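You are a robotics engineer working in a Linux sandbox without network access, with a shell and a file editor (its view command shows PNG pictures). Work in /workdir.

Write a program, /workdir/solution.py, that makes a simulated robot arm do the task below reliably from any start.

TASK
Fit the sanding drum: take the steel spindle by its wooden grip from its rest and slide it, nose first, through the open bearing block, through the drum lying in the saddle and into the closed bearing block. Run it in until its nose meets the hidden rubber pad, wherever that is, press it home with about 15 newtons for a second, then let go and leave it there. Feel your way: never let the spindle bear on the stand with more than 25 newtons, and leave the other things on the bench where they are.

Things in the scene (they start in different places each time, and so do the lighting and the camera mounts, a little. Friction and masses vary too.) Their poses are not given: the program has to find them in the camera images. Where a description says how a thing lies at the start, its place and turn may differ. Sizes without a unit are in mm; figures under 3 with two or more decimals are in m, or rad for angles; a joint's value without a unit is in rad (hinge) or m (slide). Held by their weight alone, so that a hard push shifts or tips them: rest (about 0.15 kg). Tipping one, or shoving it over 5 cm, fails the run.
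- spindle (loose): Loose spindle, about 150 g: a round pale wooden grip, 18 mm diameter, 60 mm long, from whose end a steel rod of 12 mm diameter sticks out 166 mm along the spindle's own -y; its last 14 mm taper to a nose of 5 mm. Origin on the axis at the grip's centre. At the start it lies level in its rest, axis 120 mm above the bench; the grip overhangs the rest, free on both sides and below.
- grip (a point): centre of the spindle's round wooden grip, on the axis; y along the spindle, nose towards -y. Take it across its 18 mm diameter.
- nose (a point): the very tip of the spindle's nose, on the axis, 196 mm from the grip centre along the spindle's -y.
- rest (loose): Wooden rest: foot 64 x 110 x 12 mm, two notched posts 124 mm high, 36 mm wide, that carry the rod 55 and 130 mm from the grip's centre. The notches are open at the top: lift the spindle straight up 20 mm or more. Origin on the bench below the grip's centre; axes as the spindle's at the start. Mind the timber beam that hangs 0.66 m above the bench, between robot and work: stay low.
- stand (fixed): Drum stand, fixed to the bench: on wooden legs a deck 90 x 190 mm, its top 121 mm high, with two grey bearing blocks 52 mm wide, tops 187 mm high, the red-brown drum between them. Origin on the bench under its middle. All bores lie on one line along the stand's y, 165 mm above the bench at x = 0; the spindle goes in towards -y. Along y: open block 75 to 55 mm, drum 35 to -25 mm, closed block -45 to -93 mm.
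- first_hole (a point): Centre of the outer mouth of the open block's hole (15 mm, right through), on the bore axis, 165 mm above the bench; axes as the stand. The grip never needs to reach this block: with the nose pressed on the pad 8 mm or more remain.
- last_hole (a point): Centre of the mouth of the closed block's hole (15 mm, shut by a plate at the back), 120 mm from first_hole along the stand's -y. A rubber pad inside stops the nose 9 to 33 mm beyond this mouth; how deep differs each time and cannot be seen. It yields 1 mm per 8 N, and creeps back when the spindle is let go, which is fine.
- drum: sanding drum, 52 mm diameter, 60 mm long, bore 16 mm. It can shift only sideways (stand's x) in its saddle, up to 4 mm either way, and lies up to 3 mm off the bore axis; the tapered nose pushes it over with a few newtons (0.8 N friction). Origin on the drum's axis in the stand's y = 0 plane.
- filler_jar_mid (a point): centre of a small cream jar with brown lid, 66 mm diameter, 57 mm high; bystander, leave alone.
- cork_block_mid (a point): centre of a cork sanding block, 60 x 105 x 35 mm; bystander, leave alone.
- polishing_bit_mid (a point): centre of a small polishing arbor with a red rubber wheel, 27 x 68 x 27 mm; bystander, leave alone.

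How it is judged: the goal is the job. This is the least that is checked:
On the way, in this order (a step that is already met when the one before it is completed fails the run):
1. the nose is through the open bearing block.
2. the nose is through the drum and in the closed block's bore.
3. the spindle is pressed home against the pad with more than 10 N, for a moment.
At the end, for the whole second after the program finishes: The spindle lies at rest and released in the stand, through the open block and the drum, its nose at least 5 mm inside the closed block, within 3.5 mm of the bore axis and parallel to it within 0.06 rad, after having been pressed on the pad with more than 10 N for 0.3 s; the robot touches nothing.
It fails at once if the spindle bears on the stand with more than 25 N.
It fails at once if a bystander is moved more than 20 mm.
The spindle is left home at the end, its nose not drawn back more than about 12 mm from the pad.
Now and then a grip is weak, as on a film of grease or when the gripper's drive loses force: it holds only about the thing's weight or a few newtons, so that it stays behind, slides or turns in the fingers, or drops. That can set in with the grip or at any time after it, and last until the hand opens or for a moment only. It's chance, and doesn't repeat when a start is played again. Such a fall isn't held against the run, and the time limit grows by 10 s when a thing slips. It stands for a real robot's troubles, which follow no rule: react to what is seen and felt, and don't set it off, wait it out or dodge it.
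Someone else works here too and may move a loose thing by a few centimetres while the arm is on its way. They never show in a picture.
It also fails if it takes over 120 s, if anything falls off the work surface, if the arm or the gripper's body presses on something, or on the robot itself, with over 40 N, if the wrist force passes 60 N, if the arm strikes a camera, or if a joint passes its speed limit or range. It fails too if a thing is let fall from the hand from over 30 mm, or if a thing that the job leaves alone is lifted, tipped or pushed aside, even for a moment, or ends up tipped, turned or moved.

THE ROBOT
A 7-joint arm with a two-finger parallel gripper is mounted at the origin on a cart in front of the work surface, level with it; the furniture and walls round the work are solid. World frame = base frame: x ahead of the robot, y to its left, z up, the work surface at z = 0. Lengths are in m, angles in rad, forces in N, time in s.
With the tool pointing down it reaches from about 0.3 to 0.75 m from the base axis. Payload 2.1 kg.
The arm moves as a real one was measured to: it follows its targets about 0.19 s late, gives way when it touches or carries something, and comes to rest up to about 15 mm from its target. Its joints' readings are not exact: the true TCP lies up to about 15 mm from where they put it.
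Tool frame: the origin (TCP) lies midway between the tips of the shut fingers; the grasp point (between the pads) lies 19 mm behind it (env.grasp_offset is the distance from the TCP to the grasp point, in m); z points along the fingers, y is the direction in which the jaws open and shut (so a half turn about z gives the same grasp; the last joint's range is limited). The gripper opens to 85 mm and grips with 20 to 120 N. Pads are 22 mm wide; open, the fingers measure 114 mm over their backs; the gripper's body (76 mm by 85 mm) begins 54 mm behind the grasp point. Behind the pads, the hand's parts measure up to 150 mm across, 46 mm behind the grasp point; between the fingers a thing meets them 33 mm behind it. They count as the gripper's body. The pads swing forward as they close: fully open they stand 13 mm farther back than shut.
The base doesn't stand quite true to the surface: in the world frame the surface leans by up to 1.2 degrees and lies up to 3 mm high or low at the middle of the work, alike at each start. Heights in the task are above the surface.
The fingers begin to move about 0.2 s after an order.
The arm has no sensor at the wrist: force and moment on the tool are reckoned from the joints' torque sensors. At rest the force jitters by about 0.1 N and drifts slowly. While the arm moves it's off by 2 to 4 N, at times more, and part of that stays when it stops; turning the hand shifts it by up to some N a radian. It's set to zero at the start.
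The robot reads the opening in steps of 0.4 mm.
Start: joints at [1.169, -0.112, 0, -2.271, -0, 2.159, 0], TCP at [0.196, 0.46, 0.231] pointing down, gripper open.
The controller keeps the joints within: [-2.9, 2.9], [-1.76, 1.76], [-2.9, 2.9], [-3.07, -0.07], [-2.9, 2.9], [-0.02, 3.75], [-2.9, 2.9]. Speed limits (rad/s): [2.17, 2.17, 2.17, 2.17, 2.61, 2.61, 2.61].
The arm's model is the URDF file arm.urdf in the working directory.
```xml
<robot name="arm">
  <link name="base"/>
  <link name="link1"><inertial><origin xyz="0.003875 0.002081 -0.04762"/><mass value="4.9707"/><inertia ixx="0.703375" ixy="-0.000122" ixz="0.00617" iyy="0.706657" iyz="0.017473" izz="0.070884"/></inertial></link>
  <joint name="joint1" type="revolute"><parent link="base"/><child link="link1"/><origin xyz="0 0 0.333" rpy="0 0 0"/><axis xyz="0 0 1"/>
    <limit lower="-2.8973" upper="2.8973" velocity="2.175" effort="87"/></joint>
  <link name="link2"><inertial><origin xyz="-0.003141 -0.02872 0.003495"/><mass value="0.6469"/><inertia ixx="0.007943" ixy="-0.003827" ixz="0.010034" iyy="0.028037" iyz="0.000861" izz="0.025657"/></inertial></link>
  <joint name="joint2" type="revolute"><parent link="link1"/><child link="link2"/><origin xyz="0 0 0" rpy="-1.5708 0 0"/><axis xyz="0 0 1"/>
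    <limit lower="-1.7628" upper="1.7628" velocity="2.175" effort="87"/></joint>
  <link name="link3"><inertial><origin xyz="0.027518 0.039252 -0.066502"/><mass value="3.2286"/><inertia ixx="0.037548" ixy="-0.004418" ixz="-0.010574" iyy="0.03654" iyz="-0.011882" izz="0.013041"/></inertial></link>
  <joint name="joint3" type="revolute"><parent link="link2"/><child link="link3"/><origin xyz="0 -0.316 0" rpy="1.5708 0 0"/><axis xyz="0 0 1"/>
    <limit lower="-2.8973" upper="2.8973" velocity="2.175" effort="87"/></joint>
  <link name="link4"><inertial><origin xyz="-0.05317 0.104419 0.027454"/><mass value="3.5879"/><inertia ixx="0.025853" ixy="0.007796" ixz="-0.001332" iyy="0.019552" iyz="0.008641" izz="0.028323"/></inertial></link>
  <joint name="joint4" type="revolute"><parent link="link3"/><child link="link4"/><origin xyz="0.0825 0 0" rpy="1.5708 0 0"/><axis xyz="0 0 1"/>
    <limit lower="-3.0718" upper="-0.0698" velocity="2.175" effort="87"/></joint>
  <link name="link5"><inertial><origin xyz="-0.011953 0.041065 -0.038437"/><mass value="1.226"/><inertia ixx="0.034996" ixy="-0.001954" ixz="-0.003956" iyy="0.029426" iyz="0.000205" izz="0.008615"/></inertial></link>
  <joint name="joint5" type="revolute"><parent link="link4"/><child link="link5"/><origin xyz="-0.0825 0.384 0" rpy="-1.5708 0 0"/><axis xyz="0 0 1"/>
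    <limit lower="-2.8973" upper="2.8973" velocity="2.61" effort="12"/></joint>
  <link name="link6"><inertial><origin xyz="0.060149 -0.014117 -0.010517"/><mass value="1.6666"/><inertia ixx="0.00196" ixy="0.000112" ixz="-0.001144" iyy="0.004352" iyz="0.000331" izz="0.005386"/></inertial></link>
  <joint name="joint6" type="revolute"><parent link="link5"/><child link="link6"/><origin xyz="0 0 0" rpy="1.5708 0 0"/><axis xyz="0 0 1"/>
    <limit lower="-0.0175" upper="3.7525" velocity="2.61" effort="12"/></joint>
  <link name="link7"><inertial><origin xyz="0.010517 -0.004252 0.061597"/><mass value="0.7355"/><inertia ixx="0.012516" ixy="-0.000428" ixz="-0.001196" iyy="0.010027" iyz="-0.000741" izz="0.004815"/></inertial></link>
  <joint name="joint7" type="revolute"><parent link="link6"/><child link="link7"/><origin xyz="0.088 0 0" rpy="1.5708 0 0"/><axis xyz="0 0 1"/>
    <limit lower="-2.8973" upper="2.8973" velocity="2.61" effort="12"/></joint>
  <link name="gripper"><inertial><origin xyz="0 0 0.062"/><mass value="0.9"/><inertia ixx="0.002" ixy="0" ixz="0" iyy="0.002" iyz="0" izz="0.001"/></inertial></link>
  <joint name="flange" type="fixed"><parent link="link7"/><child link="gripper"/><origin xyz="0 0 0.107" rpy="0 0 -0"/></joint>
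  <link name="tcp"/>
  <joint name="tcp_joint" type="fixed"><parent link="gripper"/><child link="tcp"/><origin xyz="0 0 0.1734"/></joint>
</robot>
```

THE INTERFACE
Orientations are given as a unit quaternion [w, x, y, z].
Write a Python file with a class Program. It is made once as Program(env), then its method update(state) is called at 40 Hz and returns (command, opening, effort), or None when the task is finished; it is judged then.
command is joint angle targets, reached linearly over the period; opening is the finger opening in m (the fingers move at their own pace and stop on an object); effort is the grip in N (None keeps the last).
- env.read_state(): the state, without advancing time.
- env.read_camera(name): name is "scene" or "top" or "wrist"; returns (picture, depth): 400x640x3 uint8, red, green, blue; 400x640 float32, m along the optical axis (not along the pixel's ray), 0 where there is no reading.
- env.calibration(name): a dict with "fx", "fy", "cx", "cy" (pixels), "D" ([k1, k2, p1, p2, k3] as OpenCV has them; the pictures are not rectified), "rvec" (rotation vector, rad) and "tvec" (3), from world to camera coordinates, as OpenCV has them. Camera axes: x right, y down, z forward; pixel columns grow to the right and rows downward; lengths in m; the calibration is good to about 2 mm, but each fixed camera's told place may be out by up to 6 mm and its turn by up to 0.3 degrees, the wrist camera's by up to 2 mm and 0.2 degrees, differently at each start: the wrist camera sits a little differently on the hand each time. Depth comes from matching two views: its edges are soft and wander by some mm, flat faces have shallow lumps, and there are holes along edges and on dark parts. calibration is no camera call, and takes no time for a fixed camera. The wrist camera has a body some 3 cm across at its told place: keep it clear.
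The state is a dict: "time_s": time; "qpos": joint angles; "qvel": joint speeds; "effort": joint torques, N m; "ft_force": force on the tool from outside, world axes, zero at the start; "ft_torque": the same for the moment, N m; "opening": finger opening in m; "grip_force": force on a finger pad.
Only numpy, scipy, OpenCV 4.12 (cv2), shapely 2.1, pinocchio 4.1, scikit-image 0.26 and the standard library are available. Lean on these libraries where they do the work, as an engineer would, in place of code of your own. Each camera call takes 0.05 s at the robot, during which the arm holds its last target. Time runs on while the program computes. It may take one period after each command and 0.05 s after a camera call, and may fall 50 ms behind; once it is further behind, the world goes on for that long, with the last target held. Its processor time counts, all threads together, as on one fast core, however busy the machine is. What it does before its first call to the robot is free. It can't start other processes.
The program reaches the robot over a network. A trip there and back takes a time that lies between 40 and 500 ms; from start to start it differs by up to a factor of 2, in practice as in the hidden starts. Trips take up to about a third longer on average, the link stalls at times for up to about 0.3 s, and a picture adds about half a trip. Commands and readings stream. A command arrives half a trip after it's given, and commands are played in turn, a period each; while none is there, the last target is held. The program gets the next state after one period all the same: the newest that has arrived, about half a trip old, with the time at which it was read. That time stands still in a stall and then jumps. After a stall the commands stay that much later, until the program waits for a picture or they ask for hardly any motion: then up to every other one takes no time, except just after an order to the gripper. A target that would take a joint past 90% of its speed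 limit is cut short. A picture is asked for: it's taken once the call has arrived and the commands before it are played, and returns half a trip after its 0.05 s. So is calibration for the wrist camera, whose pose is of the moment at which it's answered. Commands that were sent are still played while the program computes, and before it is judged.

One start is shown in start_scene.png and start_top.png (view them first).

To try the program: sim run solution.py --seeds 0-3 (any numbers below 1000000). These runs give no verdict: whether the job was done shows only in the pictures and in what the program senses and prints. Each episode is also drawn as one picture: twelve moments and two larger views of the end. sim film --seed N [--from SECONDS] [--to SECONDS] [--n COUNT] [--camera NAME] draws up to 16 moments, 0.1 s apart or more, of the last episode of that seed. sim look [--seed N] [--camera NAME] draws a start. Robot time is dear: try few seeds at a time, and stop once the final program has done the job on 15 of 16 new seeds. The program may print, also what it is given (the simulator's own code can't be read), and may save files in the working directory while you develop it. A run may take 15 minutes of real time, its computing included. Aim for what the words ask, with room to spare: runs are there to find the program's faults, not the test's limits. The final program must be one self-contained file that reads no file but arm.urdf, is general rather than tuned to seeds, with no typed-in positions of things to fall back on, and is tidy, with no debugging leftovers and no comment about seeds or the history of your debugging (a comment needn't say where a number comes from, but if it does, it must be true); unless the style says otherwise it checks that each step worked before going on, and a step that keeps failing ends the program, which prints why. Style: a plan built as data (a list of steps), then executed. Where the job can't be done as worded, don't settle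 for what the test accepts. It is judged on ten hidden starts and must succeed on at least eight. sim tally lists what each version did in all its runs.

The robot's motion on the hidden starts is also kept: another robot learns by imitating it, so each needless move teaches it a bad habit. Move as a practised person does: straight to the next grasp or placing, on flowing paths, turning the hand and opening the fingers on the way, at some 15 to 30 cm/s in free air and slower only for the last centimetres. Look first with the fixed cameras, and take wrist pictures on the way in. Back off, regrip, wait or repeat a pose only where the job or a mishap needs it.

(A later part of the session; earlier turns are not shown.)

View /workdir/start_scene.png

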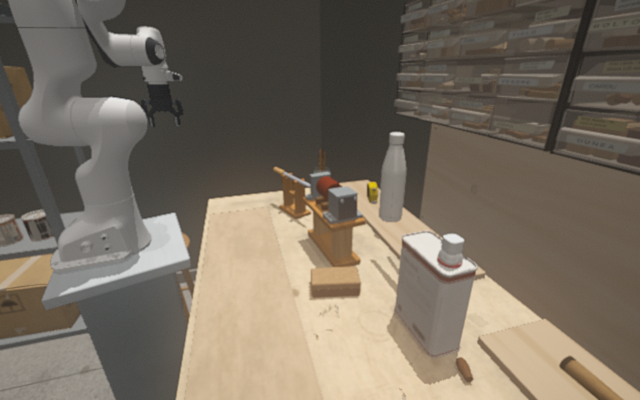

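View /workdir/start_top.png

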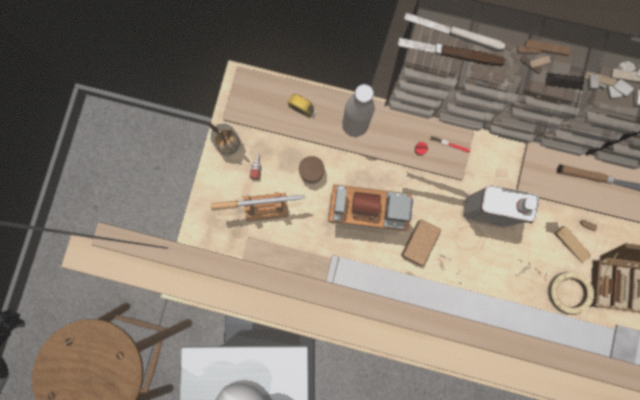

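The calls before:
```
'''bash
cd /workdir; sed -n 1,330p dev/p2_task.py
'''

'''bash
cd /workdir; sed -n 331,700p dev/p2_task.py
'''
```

```text


# ----------------------------------------------------------------------- arm

class Arm:
    """Kinematics, and the joint targets that make the soft, sticky arm follow a path.

    The drives act like springs and dampers at the joints and at the flange, with
    dry friction that differs by direction; the figures were measured in free air.
    """

    JOINT_STIFFNESS = np.diag([40.0, 30, 50, 25, 35, 25, 10])
    FLANGE_STIFFNESS = np.diag([400.0, 400, 400, 15, 15, 15])
    JOINT_DAMPING = np.diag([4.5, 7.0, 5.4, 5.1, 3.4, 1.9, 1.25])
    FLANGE_DAMPING = np.diag([37.0, 37, 37, 1.7, 1.7, 1.7])
    FRICTION_FORWARD = np.array([1.28, 1.00, 1.04, 0.17, 0.99, 0.71, 0.37])
    FRICTION_BACKWARD = np.array([-0.19, -1.08, -0.15, -1.39, -0.75, -0.78, -0.32])

    def __init__(self):
        self.model = pin.buildModelFromUrdf("arm.urdf")
        self.data = self.model.createData()
        self.tcp, self.flange = self.model.getFrameId("tcp"), self.model.getFrameId("gripper")
        self.low = self.model.lowerPositionLimit + 0.08
        self.high = self.model.upperPositionLimit - 0.08
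        self.q, self.speed = np.zeros(7), np.zeros(7)
        self.heading, self.friction = np.zeros(7), np.zeros(7)

    def pose(self, q):
        pin.framesForwardKinematics(self.model, self.data, q)
        return self.data.oMf[self.tcp].copy()

    def jacobian(self, q, frame):
        return pin.computeFrameJacobian(self.model, self.data, q, frame, pin.LOCAL_WORLD_ALIGNED)

    def solve(self, goal, q, elbow=None):
        """The joint angles close to q that put the TCP at a nearby goal (and joint 3 at `elbow`)."""
        for _ in range(8):
            now, j = self.pose(q), self.jacobian(q, self.tcp)
            error = np.r_[goal.translation - now.translation, pin.log3(goal.rotation @ now.rotation.T)]
            if elbow is not None:
                j, error = np.vstack([j, np.eye(7)[2]]), np.r_[error, elbow - q[2]]
            if np.abs(error).max() < 1e-6:
                break
            q = q + j.T @ np.linalg.solve(j @ j.T + 1e-5 * np.eye(len(j)), error)
            q = np.clip(q, self.low, self.high)
        if np.abs(error).max() > 2e-3:
            raise Mishap("the arm can't reach there")
        return q

    def target(self, q, loads):
        """The target that takes the arm to q while it exerts (point on the tool, force) loads."""
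        speed = (q - self.q) / DT
        self.heading = np.clip(self.heading + (q - self.q) / 2e-4, -1, 1)
        friction = np.abs(self.heading) * np.where(self.heading > 0, self.FRICTION_FORWARD,
                                                   self.FRICTION_BACKWARD)
        self.friction += np.clip(friction - self.friction, -0.5, 0.5)
        j = self.jacobian(q, self.flange)
        torque = self.friction + (self.JOINT_DAMPING + j.T @ self.FLANGE_DAMPING @ j) @ speed
        torque += pin.crba(self.model, self.data, q) @ np.clip((speed - self.speed) / DT, -3, 3)
        rotation, j_tcp = self.pose(q).rotation, self.jacobian(q, self.tcp)
        for point, force in loads:
            torque += j_tcp.T @ np.r_[force, np.cross(rotation @ point, force)]
        self.q, self.speed = q, speed
        offset = np.linalg.solve(self.JOINT_STIFFNESS + j.T @ self.FLANGE_STIFFNESS @ j, torque)
        return np.clip(q + offset, self.low - 0.05, self.high + 0.05)


def curve(start, goal, bulge=(0, 0, 0)):
    """A path of poses over u in 0..1, bowed by `bulge` at its middle."""
    return lambda u: shifted(blend(start, goal, u), 4 * u * (1 - u) * np.asarray(bulge))


def timed(path, speed, braking):
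    """A path's u for each period: speed up smoothly, cruise, and ease into the end."""
    knots = np.linspace(0, 1, 41)
    poses = [path(u) for u in knots]
    lengths = np.cumsum([0] + [
        max(np.linalg.norm(b.translation - a.translation),
            0.25 * np.linalg.norm(pin.log3(a.rotation.T @ b.rotation)), 1e-7)
        for a, b in zip(poses, poses[1:])])
    starting = 0.3
    duration = max(lengths[-1] / speed + (starting + braking) / 2, 0.8 * (starting + braking))
    t = np.arange(DT, duration, DT)
    travelled = np.cumsum(ease(t / starting) * ease((duration - t) / braking))
    return np.interp(travelled / travelled[-1] * lengths[-1], lengths, knots)


# ----------------------------------------------------------------------- job

# The fingers' pitch from straight down towards the nose: as a rule, and on the bench.
PITCH, BENCH_PITCHES = np.radians(70), np.radians([45, 30])
BACKSET = 0.005                 # of the pads from the grip's centre: keeps its end off the palm
ELBOW = -0.85                   # joint 3; leans the elbow out and down, clear of the beam
OPEN, BENCH_OPEN = 0.048, 0.034
FIRM, LIGHT, WEAK = 100, 20, 15     # grip forces; a weak grip can't hold the spindle level
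LIFT, STANDOFF = 0.030, 0.025
WEIGHT, BALANCE_POINT = 1.5, 0.095
CONTACT_FORCE, PRESS_FORCE, PRESS_TIME = 5.0, 15.0, 1.0
MAX_LEAD = 0.032                # of the path over the arm; bounds the push on an obstacle
MAX_DEPTH = PAD_FARTHEST + 0.020    # of the path; keeps the fingers off the open block

# The half-open hand as spheres (x, y, z, radius) in the TCP frame, fingertips first.
HAND = np.array([[0, 20, -10, 12], [0, -20, -10, 12], [0, 32, -45, 18], [0, -32, -45, 18],
                 [0, 40, -72, 24], [0, -40, -72, 24], [0, 0, -105, 45], [0, 0, -155, 48],
                 [-70, 0, -142, 25], [0, 0, -220, 55]]) / 1000
ROD = np.linspace([0, GRIP_HALF, 0], [0, -NOSE, 0], 14)


class Lost(Mishap):
    """The spindle isn't where it was expected to lie."""


class Missed(Mishap):
    """The spindle must be taken anew from where it lies."""


class Slipped(Mishap):
    """The spindle is no longer held as it was taken."""


class Blocked(Mishap):
    """The nose stopped short of the pad."""


class LayDown:
    """A way down for a hanging spindle: over to a strip of bench, then an arc about its nose."""

    def __init__(self, held, height, droop, shift, turn):
        self.grip, self.floor = held.translation, held.translation[2] - height
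        self.steep = np.arcsin(np.clip(height / NOSE, 0, 0.93))     # with the nose on the bench
        self.droop = self.steep if droop is None else droop
        self.heading, self.shift, self.turn = yaw_of(held), np.array(shift), turn

    def at(self, u):
        """The spindle's pose: on its way over for u in 0..1, going down for u in 1..2."""
        over, down = min(u, 1), max(u - 1, 0)
        level = place(*(self.grip + over * self.shift), self.heading + over * self.turn)
        slope = self.steep + down * (0.09 - self.steep)
        arc = NOSE * np.array([0, np.cos(slope) - np.cos(self.steep), np.sin(slope) - np.sin(self.steep)])
        return pitched(level * place(*arc), slope + (1 - over) * (self.droop - self.steep))

    def lying(self):
        return place(*self.at(2).translation[:2], self.floor + GRIP_RADIUS, self.heading + self.turn)


class Job:
    """What is known of the scene, and the steps as generators of joint targets."""

    def __init__(self, env):
        self.env, self.arm = env, Arm()
        self.state = None
        self.opening, self.effort = 0.085, FIRM
        self.lens = self.mount = None       # the wrist camera, and its pose on the TCP
        self.view = self.bench = None       # the last wrist view, and the map of the bench
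        self.stand = self.spindle = None
        self.pitch = PITCH
        self.taken_at = None                # the TCP's pose when the fingers closed
        self.hold = None                    # the spindle's pose on the TCP while it is held
        self.entering = False               # whether the held spindle has been run at the bores
        self.push = 0.0                     # force exerted along the bore axis
        self.force_zero = np.zeros(3)

    # Sensing

    def hand(self):
        """The TCP's pose as measured."""
        return self.arm.pose(self.state["qpos"])

    def aim(self):
        """The TCP's pose as last asked for."""
        return self.arm.pose(self.arm.q)

    def look(self):
        picture, depth = self.env.read_camera("wrist")
        self.state = self.env.read_state()
        self.view = View(picture, depth, self.lens, self.hand() * self.mount)

    def in_fingers(self):
        """Whether the fingers rest on the grip; they read less if it is near their tips."""
        return 0.009 < self.state["opening"] < 0.022

    def check_grip(self):
        if not self.in_fingers():
            raise Slipped("the spindle has left the fingers")
        if self.state["grip_force"] < WEAK:
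            raise Slipped("the grip has gone weak")

    def resistance(self):
        return (self.state["ft_force"] - self.force_zero) @ self.stand.rotation[:, 1]

    def height_of(self, pose):
        return to_local(self.stand, pose.translation)[2]

    def depth_of(self, spindle):
        return FIRST_HOLE - to_local(self.stand, nose_of(spindle))[1]

    def in_stand(self, spindle):
        """Whether the rod passes through the first hole."""
        depth = self.depth_of(spindle)
        x, _, z = to_local(self.stand, to_world(spindle, [0, depth - NOSE, 0]))
        return 0 < depth < NOSE and np.hypot(x, z - BORE_HEIGHT) < 0.008

    def on_axis(self, depth):
        """The spindle's pose on the bore axis with its nose at a depth."""
        bore = self.stand * place(y=FIRST_HOLE + NOSE - depth, z=BORE_HEIGHT)
        return axis_frame(bore.translation, bore.rotation[:, 1])

    def bore_guesses(self):
        return [self.on_axis(depth) for depth in (0.14, 0.10, 0.06)]

    def see_stand(self):
        stand = fit_stand(self.view, self.stand)
        if stand is not None:
            self.stand = stand
        return stand is not None

    def see_spindle(self, guesses, min_outline=0.55):
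        """The spindle as fitted from the first guess that the last view bears out, or None."""
        for guess in guesses:
            hidden = self.depth_of(guess) + 0.01 if self.in_stand(guess) else 0.0
            spindle = fit_spindle(self.view, guess, NOSE - hidden, min_outline)
            if spindle is not None:
                return spindle
        return None

    def see_held(self):
        """The spindle in the hand, also if it has drooped. One that hangs is seen end on: None."""
        expected = self.hand() * self.hold
        return self.see_spindle([pitched(expected, a) for a in (0, 0.1, 0.2, 0.3, 0.45)], 0.2)

    def see_entered(self):
        """Whether the last view shows the spindle in the stand, whatever the hand believes."""
        self.see_stand()
        if rod_in_hole(self.view, self.stand):
            return True
        spindle = self.see_spindle(self.bore_guesses())
        return spindle is not None and self.in_stand(spindle)

    def map_bench(self, spindle):
        """Update the map from the last view, leaving out the fingers and the spindle, hanging or not."""
        x, y, z = to_local(spindle, self.view.points).T
        own = (np.abs(x) < 0.016) & (y > -NOSE - 0.016) & (y < GRIP_HALF + 0.016) & (z < 0.016)
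        own &= to_local(self.stand, self.view.points)[:, 2] > 0.005
        own |= np.linalg.norm(to_local(self.hand(), self.view.points) - [0, 0, -0.05], axis=1) < 0.085
        self.bench.update(self.stand, self.view.points[~own & ~self.view.smeared(5, 0.025)])

    def check_hold(self, max_turn):
        """Measure how the spindle sits in the hand, and object if it has slipped."""
        self.check_grip()
        spindle = self.see_held()
        if spindle is None or angle_between(spindle, self.hand() * self.hold) > max_turn:
            raise Slipped("the spindle has turned in the fingers")
        self.spindle, self.hold = spindle, self.hand().inverse() * spindle

    # Moving

    def tick(self, q=None):
        loads = []
        if self.hold is not None:
            loads = [(to_world(self.hold, [0, -BALANCE_POINT, 0]), WEIGHT * UP),
                     (nose_of(self.hold), -self.push * self.stand.rotation[:, 1])]
        return self.arm.target(self.arm.q if q is None else q, loads)

    def follow(self, path, speed=0.25, braking=0.5, elbow=None, carrying=False):
        joints = [self.arm.q]
        for u in timed(path, speed, braking):
            lean = None if elbow is None else (1 - u) * joints[0][2] + u * elbow
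            joints.append(self.arm.solve(path(u), joints[-1], lean))
        limit = max(np.linalg.norm(self.state["ft_force"]), 8) + 12
        for q in joints[1:]:
            if np.linalg.norm(self.state["ft_force"]) > limit:
                self.arm.q = np.array(self.state["qpos"])
                raise Mishap("the hand has run into something")
            if carrying:
                self.check_grip()
            yield self.tick(q)

    def move(self, goal, **how):
        yield from self.follow(curve(self.aim(), goal), **how)

    def descend(self, goal, **how):
        """Move to a lower pose along a curve that arrives from above."""
        across = (goal.translation - self.aim().translation) * [1, 1, 0]
        yield from self.follow(curve(self.aim(), goal, across / 4), **how)

    def glide(self, goal):
        """Take the held spindle to a goal, bowing the path away from the stand if need be."""
        self.entering = False
        start = self.aim() * self.hold
        keep_out = np.array([[-0.045, 0.045, -0.105, FIRST_HOLE, 0, 0.191]])
        rise = 0.4 * (max(self.height_of(start), self.height_of(goal)) > 0.2)
        for bow in np.arange(0, 0.2, 0.01):
            path = curve(start, goal, bow * (self.stand.rotation[:, 1] + rise * UP) + 0.004 * UP)
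            gaps = [box_distance(to_local(self.stand, to_world(path(u), ROD)), keep_out).min()
                    for u in np.linspace(0, 1, 21)]
            if min(gaps) > min(0.02, gaps[0] - 0.001):
                break
        else:
            raise Mishap("there is no way round the stand")
        yield from self.follow(lambda u: path(u) * self.hold.inverse(), speed=0.2, carrying=True)

    def work_fingers(self, opening, done):
        self.opening, self.effort = opening, FIRM
        for _ in range(round(2.0 / DT)):
            if done():
                return
            yield self.tick()

    def open_width(self):
        return OPEN if self.pitch == PITCH else BENCH_OPEN

    def open_fingers(self):
        for self.push in np.arange(self.push, 0, -2.0):
            yield self.tick()
        self.hold, self.push = None, 0.0
        yield from self.work_fingers(self.open_width(), lambda: self.state["opening"] > 0.026)

    def hand_pose(self, spindle, pitch):
        """The TCP's pose for taking a spindle by its grip, with the fingertips above the bench."""
        s, c = np.sin(pitch), np.cos(pitch)
        rotation = np.array([[0, 1, 0], [c, 0, -s], [-s, 0, -c]])
        pose = spindle * pin.SE3(rotation, [0, BACKSET, 0] + self.env.grasp_offset * rotation[:, 2])
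        if self.height_of(spindle) > 0.03:
            return pose
        lowest = to_world(pose, [[-0.011, 0, 0], [0.011, 0, 0]])[:, 2].min()
        return shifted(pose, (spindle.translation[2] - GRIP_RADIUS + 0.0025 - lowest) * UP)

    def choose_pitch(self):
        if self.height_of(self.spindle) > 0.09:
            return PITCH
```

```text
        self.map_bench(self.spindle)
        room = [self.bench.clearance(to_world(self.hand_pose(self.spindle, pitch), HAND[2:, :3]),
                                     HAND[2:, 3]).min() for pitch in BENCH_PITCHES]
        if max(room) < -0.01:
            raise Mishap("the hand has no room at the grip")
        return BENCH_PITCHES[np.argmax(np.minimum(room, 0.01))]

    # The steps

    def survey(self):
        """Find the stand and the spindle with the top camera."""
        self.arm.q = np.array(self.state["qpos"])
        self.lens = self.env.calibration("wrist")
        self.mount = self.hand().inverse() * camera_pose(self.lens)
        top = self.env.calibration("top")
        self.bench = BenchMap(View(*self.env.read_camera("top"), top, camera_pose(top), step=1))
        self.stand = self.bench.find_stand()
        self.spindle = self.bench.find_spindle()
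        yield self.tick()

    def approach(self):
        """Bring the open hand above the grip, and measure the spindle from there."""
        self.opening = self.open_width()
        goal = self.hand_pose(self.spindle, self.pitch)
        x, y, z = (self.aim().translation - goal.translation) @ self.spindle.rotation
        turn = np.linalg.norm(pin.log3(goal.rotation.T @ self.aim().rotation))
        hover = shifted(goal, 0.055 * UP + 0.035 * (self.pitch == PITCH) * self.spindle.rotation[:, 1])
        if self.view is None:
            yield from self.move(hover, elbow=ELBOW)
        elif not (abs(x) < 0.012 and -0.01 < y < 0.05 and -0.006 < z < 0.07 and turn < 0.15):
            yield from (self.descend if z > 0.07 else self.move)(hover)
        self.look()
        around = np.abs(to_local(self.spindle, self.view.points) + [0, 0.083, 0]) < [0.13, 0.22, 0.035]
        guesses = spindle_guesses(self.view, around.all(axis=1))
        if self.in_stand(self.spindle):
            guesses = [self.spindle] + self.bore_guesses() + guesses
        spindle = self.see_spindle(guesses)
        if spindle is None:
            raise Lost("the wrist camera doesn't show the spindle")
        self.spindle = spindle
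        self.bench.note_rest(spindle)
        self.see_stand()

    def grasp(self):
        """Come down round the grip and close on it."""
        yield from self.descend(self.hand_pose(self.spindle, self.pitch), speed=0.15)
        yield from self.work_fingers(0.0, lambda: self.state["grip_force"] > 0.6 * FIRM)
        if not self.in_fingers():
            raise Missed(f"the fingers stopped at {self.state['opening'] * 1000:.0f} mm")
        self.taken_at, self.entering = self.aim(), self.in_stand(self.spindle)
        self.hold = self.hand().inverse() * self.spindle

    def lift(self):
        """Lift the spindle straight up, and see that it came along before moving sideways."""
        if self.in_stand(self.spindle):
            return
        rise = max(REST_HEIGHT + LIFT - self.height_of(self.spindle), LIFT)
        yield from self.move(shifted(self.aim(), rise * UP), speed=0.15, braking=0.35, carrying=True)
        self.look()
        self.check_hold(max_turn=0.05)
        self.see_stand()

    def carry(self):
        """Bring the nose before the first hole, or above it if the camera can't see it so."""
        if self.in_stand(self.aim() * self.hold):
            return
        hole = to_world(self.stand, [0, FIRST_HOLE, BORE_HEIGHT])
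        raised = [shifted(self.on_axis(d), 0.055 * UP) for d in np.arange(0, 0.15, 0.01)]
        for goal in [self.on_axis(-STANDOFF)] + raised:
            _, down, ahead = to_local(goal * self.hold.inverse() * self.mount, hole)
            if down / ahead * self.lens["fy"] + self.lens["cy"] > 35:
                break
        yield from self.glide(goal)

    def sight(self):
        """Measure the spindle and the stand in one picture."""
        self.look()
        seen = self.see_stand()
        self.check_hold(max_turn=0.12)
        if not seen and not self.in_stand(self.spindle):
            raise Mishap("the wrist camera doesn't show the stand")
        if self.height_of(self.spindle) > BORE_HEIGHT + 0.03:
            yield from self.glide(self.on_axis(-STANDOFF))
        self.force_zero = self.state["ft_force"].copy()

    def insert(self):
        """Slide the spindle along the bore axis until it meets resistance.

        The force reading drifts as the arm moves, so its zero is tracked while the spindle slides.
        """
        start = self.aim() * self.hold
        depth = first = self.depth_of(start)
        misalignment = self.on_axis(first).inverse() * start
        self.entering, speed, waited, lined_up = True, 0.0, 0.0, 0.0
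        while waited < 0.8:
            held = self.hand() * self.hold
            reached = self.depth_of(held)
            astray = np.linalg.norm(held.translation - self.on_axis(reached).translation)
            if reached > first + 0.03 and astray > 0.009:
                raise Slipped("the hand is pushed off the bore axis")
            # Half way in, a weak grip is carried on with: the stand can't yet bear the spindle alone.
            if not (self.in_fingers() and 0 < reached < 0.08):
                self.check_grip()
            motion = self.arm.jacobian(self.state["qpos"], self.arm.tcp)[:3] @ self.state["qvel"]
            if -motion @ self.stand.rotation[:, 1] > 0.015:
                self.force_zero += 0.04 * (self.state["ft_force"] - self.force_zero)
            elif self.resistance() > CONTACT_FORCE:
                break
            cruise = np.interp(depth, [-0.005, 0.015, LAST_HOLE_DEPTH - 0.020, LAST_HOLE_DEPTH + 0.003],
                               [0.04, 0.065, 0.065, 0.03])
            lined_up += DT / 0.55
            room = min(reached + MAX_LEAD, MAX_DEPTH if lined_up > 1 else max(first, -0.005)) - depth
            speed += np.clip(np.clip(room / 0.15, 0, cruise) - speed, -0.3 * DT, 0.12 * DT)
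            depth += speed * DT
            waited = waited + DT if speed < 0.005 and lined_up > 1 else 0.0
            spindle = self.on_axis(depth) * blend(misalignment, place(), ease(lined_up))
            yield self.tick(self.arm.solve(spindle * self.hold.inverse(), self.arm.q))
        if reached < PAD_NEAREST - 0.005:
            raise Blocked(f"the nose is stopped {reached * 1000:.0f} mm into the stand")

    def lean(self, push, seconds, limit):
        """Trade the arm's spring for a pure push along the bore axis, and keep that up."""
        for _ in range(round(seconds / DT)):
            self.check_grip()
            if self.depth_of(self.hand() * self.hold) > limit:
                raise Slipped("the hand slides on along the grip")
            self.push += 0.25 * (push - self.push)
            self.arm.q = self.arm.q + 0.25 * (self.state["qpos"] - self.arm.q)
            yield self.tick()

    def press(self):
        """Press the nose on the pad; check by a picture and trim the force while it is held."""
        push = 0.9 * PRESS_FORCE
        limit = min(self.depth_of(self.hand() * self.hold), PAD_FARTHEST + 0.004) + 0.009
        yield from self.lean(push, 0.4, limit)
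        self.look()
        if self.depth_of(self.hand() * self.hold) > limit:
            raise Slipped("the hand slides on along the grip")
        self.see_stand()
        self.check_hold(max_turn=0.12)
        limit = self.depth_of(self.spindle) + 0.004
        inside = self.depth_of(self.spindle) - LAST_HOLE_DEPTH
        if inside < PAD_NEAREST - LAST_HOLE_DEPTH - 0.004:
            raise Blocked("the nose is pressed on something short of the pad")
        for _ in range(3):
            before = self.resistance()
            push = min(push + np.clip(PRESS_FORCE - before, -2.5, 2.5), PRESS_FORCE + 3)
            yield from self.lean(push, 0.7 * PRESS_TIME, limit)
            if min(before, self.resistance()) > PRESS_FORCE - 3.5:
                print(f"Pressed home with {before:.1f} to {self.resistance():.1f} N, "
                      f"{inside * 1000:.1f} mm inside the closed block.")
                return
        raise Slipped(f"the push stays at {self.resistance():.0f} N")

    def release(self):
        """Let go and draw the hand back."""
        yield from self.open_fingers()
        yield from self.move(shifted(self.aim(), 0.045 * self.spindle.rotation[:, 1] + 0.055 * UP),
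                             speed=0.2)

    def inspect(self):
        """See that the spindle has stayed home."""
        yield self.tick()
        pressed = self.depth_of(self.spindle)
        self.look()
        self.see_stand()
        spindle = self.see_spindle([self.spindle], 0.2)
        if spindle is None:
            raise Mishap("the wrist camera doesn't show the spindle in the stand")
        self.spindle, self.pitch = spindle, PITCH
        if self.depth_of(spindle) < pressed - 0.008:
            raise Missed("the spindle has come back out")
        print(f"Left {(self.depth_of(spindle) - LAST_HOLE_DEPTH) * 1000:.1f} mm inside the closed block.")

    # The remedies

    def back_off(self):
        """Draw a blocked nose back from what it has met."""
        reached = self.depth_of(self.hand() * self.hold)
        self.push = 0.0
        goal = self.on_axis(reached - 0.015 if reached > 0.025 else -STANDOFF)
        yield from self.move(goal * self.hold.inverse(), speed=0.08)

    def set_down(self):
        """Put a slipping spindle where it is supported, and open the hand."""
        self.push = 0.0
        yield self.tick()
        self.look()
        self.spindle, known = self.hand() * self.hold, True
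        if self.entering:
            entered = self.see_entered()
            if not entered:
                yield from self.move(self.on_axis(-STANDOFF) * self.hold.inverse(), speed=0.08)
                self.look()
                entered = self.see_entered()
            if entered:
                depth = np.clip(self.depth_of(self.spindle), 0.02, PAD_FARTHEST - 0.012)
                self.spindle, self.pitch = self.on_axis(depth), PITCH
            else:
                known = yield from self.lay_on_bench()
        elif np.linalg.norm((self.aim().translation - self.taken_at.translation)[:2]) < 0.002:
            self.spindle = self.taken_at * self.hold
            if self.in_fingers():
                self.effort = LIGHT
                yield from self.move(self.taken_at, speed=0.08)
        else:
            known = yield from self.lay_on_bench()
        yield from self.open_fingers()
        if not known:
            raise Lost("the spindle has dropped")

    def lay_on_bench(self):
        """Lay a hanging spindle on a free strip of the bench; False if it has already dropped."""
        self.spindle = held = self.hand() * self.hold
        if not self.in_fingers():
            return False
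        seen = self.see_held()
        self.map_bench(held)
        droop = None if seen is None else angle_between(seen, held)
        shifts, turns = np.arange(-0.1, 0.101, 0.025), np.arange(-0.9, 0.91, 0.3)
        way = max((LayDown(held, self.height_of(held), droop, (x, y, 0), turn)
                   for x in shifts for y in shifts for turn in turns), key=self.merit)
        self.spindle, self.pitch, self.effort = way.lying(), BENCH_PITCHES[1], LIGHT
        pivot = pin.SE3(np.eye(3), self.hold.translation)
        start = self.aim() * pivot
        end = shifted(self.hand_pose(self.spindle, self.pitch), 0.006 * UP) * pivot
        first, last = start.translation - way.at(0).translation, end.translation - way.at(2).translation

        def path(u):
            at = way.at(u).translation + first + u / 2 * (last - first)
            return pin.SE3(blend(start, end, min(u, 1)).rotation, at) * pivot.inverse()

        yield from self.follow(path, speed=0.15, braking=0.3)
        yield from self.follow(lambda u: path(1 + u), speed=0.12)
        return True

    def merit(self, way):
        """Room for spindle and hand all along the way counts first, then a short way."""
        lying = way.lying()
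        rod = to_world(lying, ROD)
        hand = to_world(self.hand_pose(lying, BENCH_PITCHES[1]), HAND[:, :3]) - way.at(2).translation
        poses = [way.at(u) for u in (0.2, 0.4, 0.6, 0.8, 1, 1.25, 1.5, 1.75, 2)]
        gaps = [self.bench.clearance(rod, 0.012), self.bench.margin(rod[4:]) - 0.02]
        gaps += [self.bench.clearance(to_world(pose, ROD), ROD_RADIUS) for pose in poses[:-2]]
        gaps += [self.bench.clearance(hand + pose.translation, HAND[:, 3]) for pose in poses[3:]]
        room = np.minimum([gap.min() for gap in gaps], 0.015)
        return (room.sum() + 2 * room[:2].sum() - 0.02 * (room < 0).sum()
                - 0.1 * np.linalg.norm(way.shift) - 0.01 * abs(way.turn))

    def search(self):
        """Look down on the bench from above the place where the spindle was lost."""
        self.opening, yaw = OPEN, yaw_of(self.stand)
        x, y, _ = self.spindle.translation
        for aside, back in ((0, 0.09), (0, 0.17), (-0.1, 0.02)):
            vantage = place(x, y, self.stand.translation[2] + 0.225, yaw) * place(aside, back)
            goal = self.hand_pose(vantage, BENCH_PITCHES[0])
            rise = max(goal.translation[2] - self.aim().translation[2], 0)
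            yield from self.follow(curve(self.aim(), goal, rise / 4 * UP))
            self.look()
            self.see_stand()
            local = to_local(self.stand, self.view.points)
            loose = (STAND.distance(local) > 0.004) & (local[:, 2] < 0.18)
            spindle = self.see_spindle(spindle_guesses(self.view, loose & (self.view.ranges > 0.17))
                                       + self.bore_guesses(), 0.65)
            if spindle is not None:
                self.spindle = spindle
                self.pitch = self.choose_pitch()
                return
        raise Mishap("the spindle is nowhere to be seen")


# ---------------------------------------------------------------------- plan

PLAN = [Job.survey, Job.approach, Job.grasp, Job.lift, Job.carry, Job.sight,
        Job.insert, Job.press, Job.release, Job.inspect]

# For each kind of mishap: the steps that put it right, and where the plan is taken up again.
# After any other mishap the step is tried once more.
REMEDIES = {
    Lost: ([Job.search], Job.approach),
    Missed: ([Job.open_fingers], Job.approach),
    Slipped: ([Job.set_down], Job.approach),
    Blocked: ([Job.back_off], Job.carry),
}
TRIES, TRIES_WITHOUT_REMEDY = 5, 2


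class Program:
    def __init__(self, env):
        self.job = Job(env)
        self.targets = self.execute()

    def execute(self):
        steps, failures = list(PLAN), Counter()
        while steps:
            step = steps.pop(0)
            try:
                yield from step(self.job)
            except Mishap as mishap:
                kind = type(mishap)
                failures[step] += 1
                if failures[step] >= (TRIES if kind in REMEDIES else TRIES_WITHOUT_REMEDY):
                    print(f"Giving up, {step.__name__} keeps failing: {mishap}.")
                    return
                print(f"Trouble in {step.__name__}: {mishap}.")
                if kind in REMEDIES:
                    remedy, resume = REMEDIES[kind]
                    steps = remedy + PLAN[PLAN.index(resume):]
                else:
                    steps.insert(0, step)

    def update(self, state):
        self.job.state = state
        target = next(self.targets, None)
        return None if target is None else (target, self.job.opening, self.job.effort)
```

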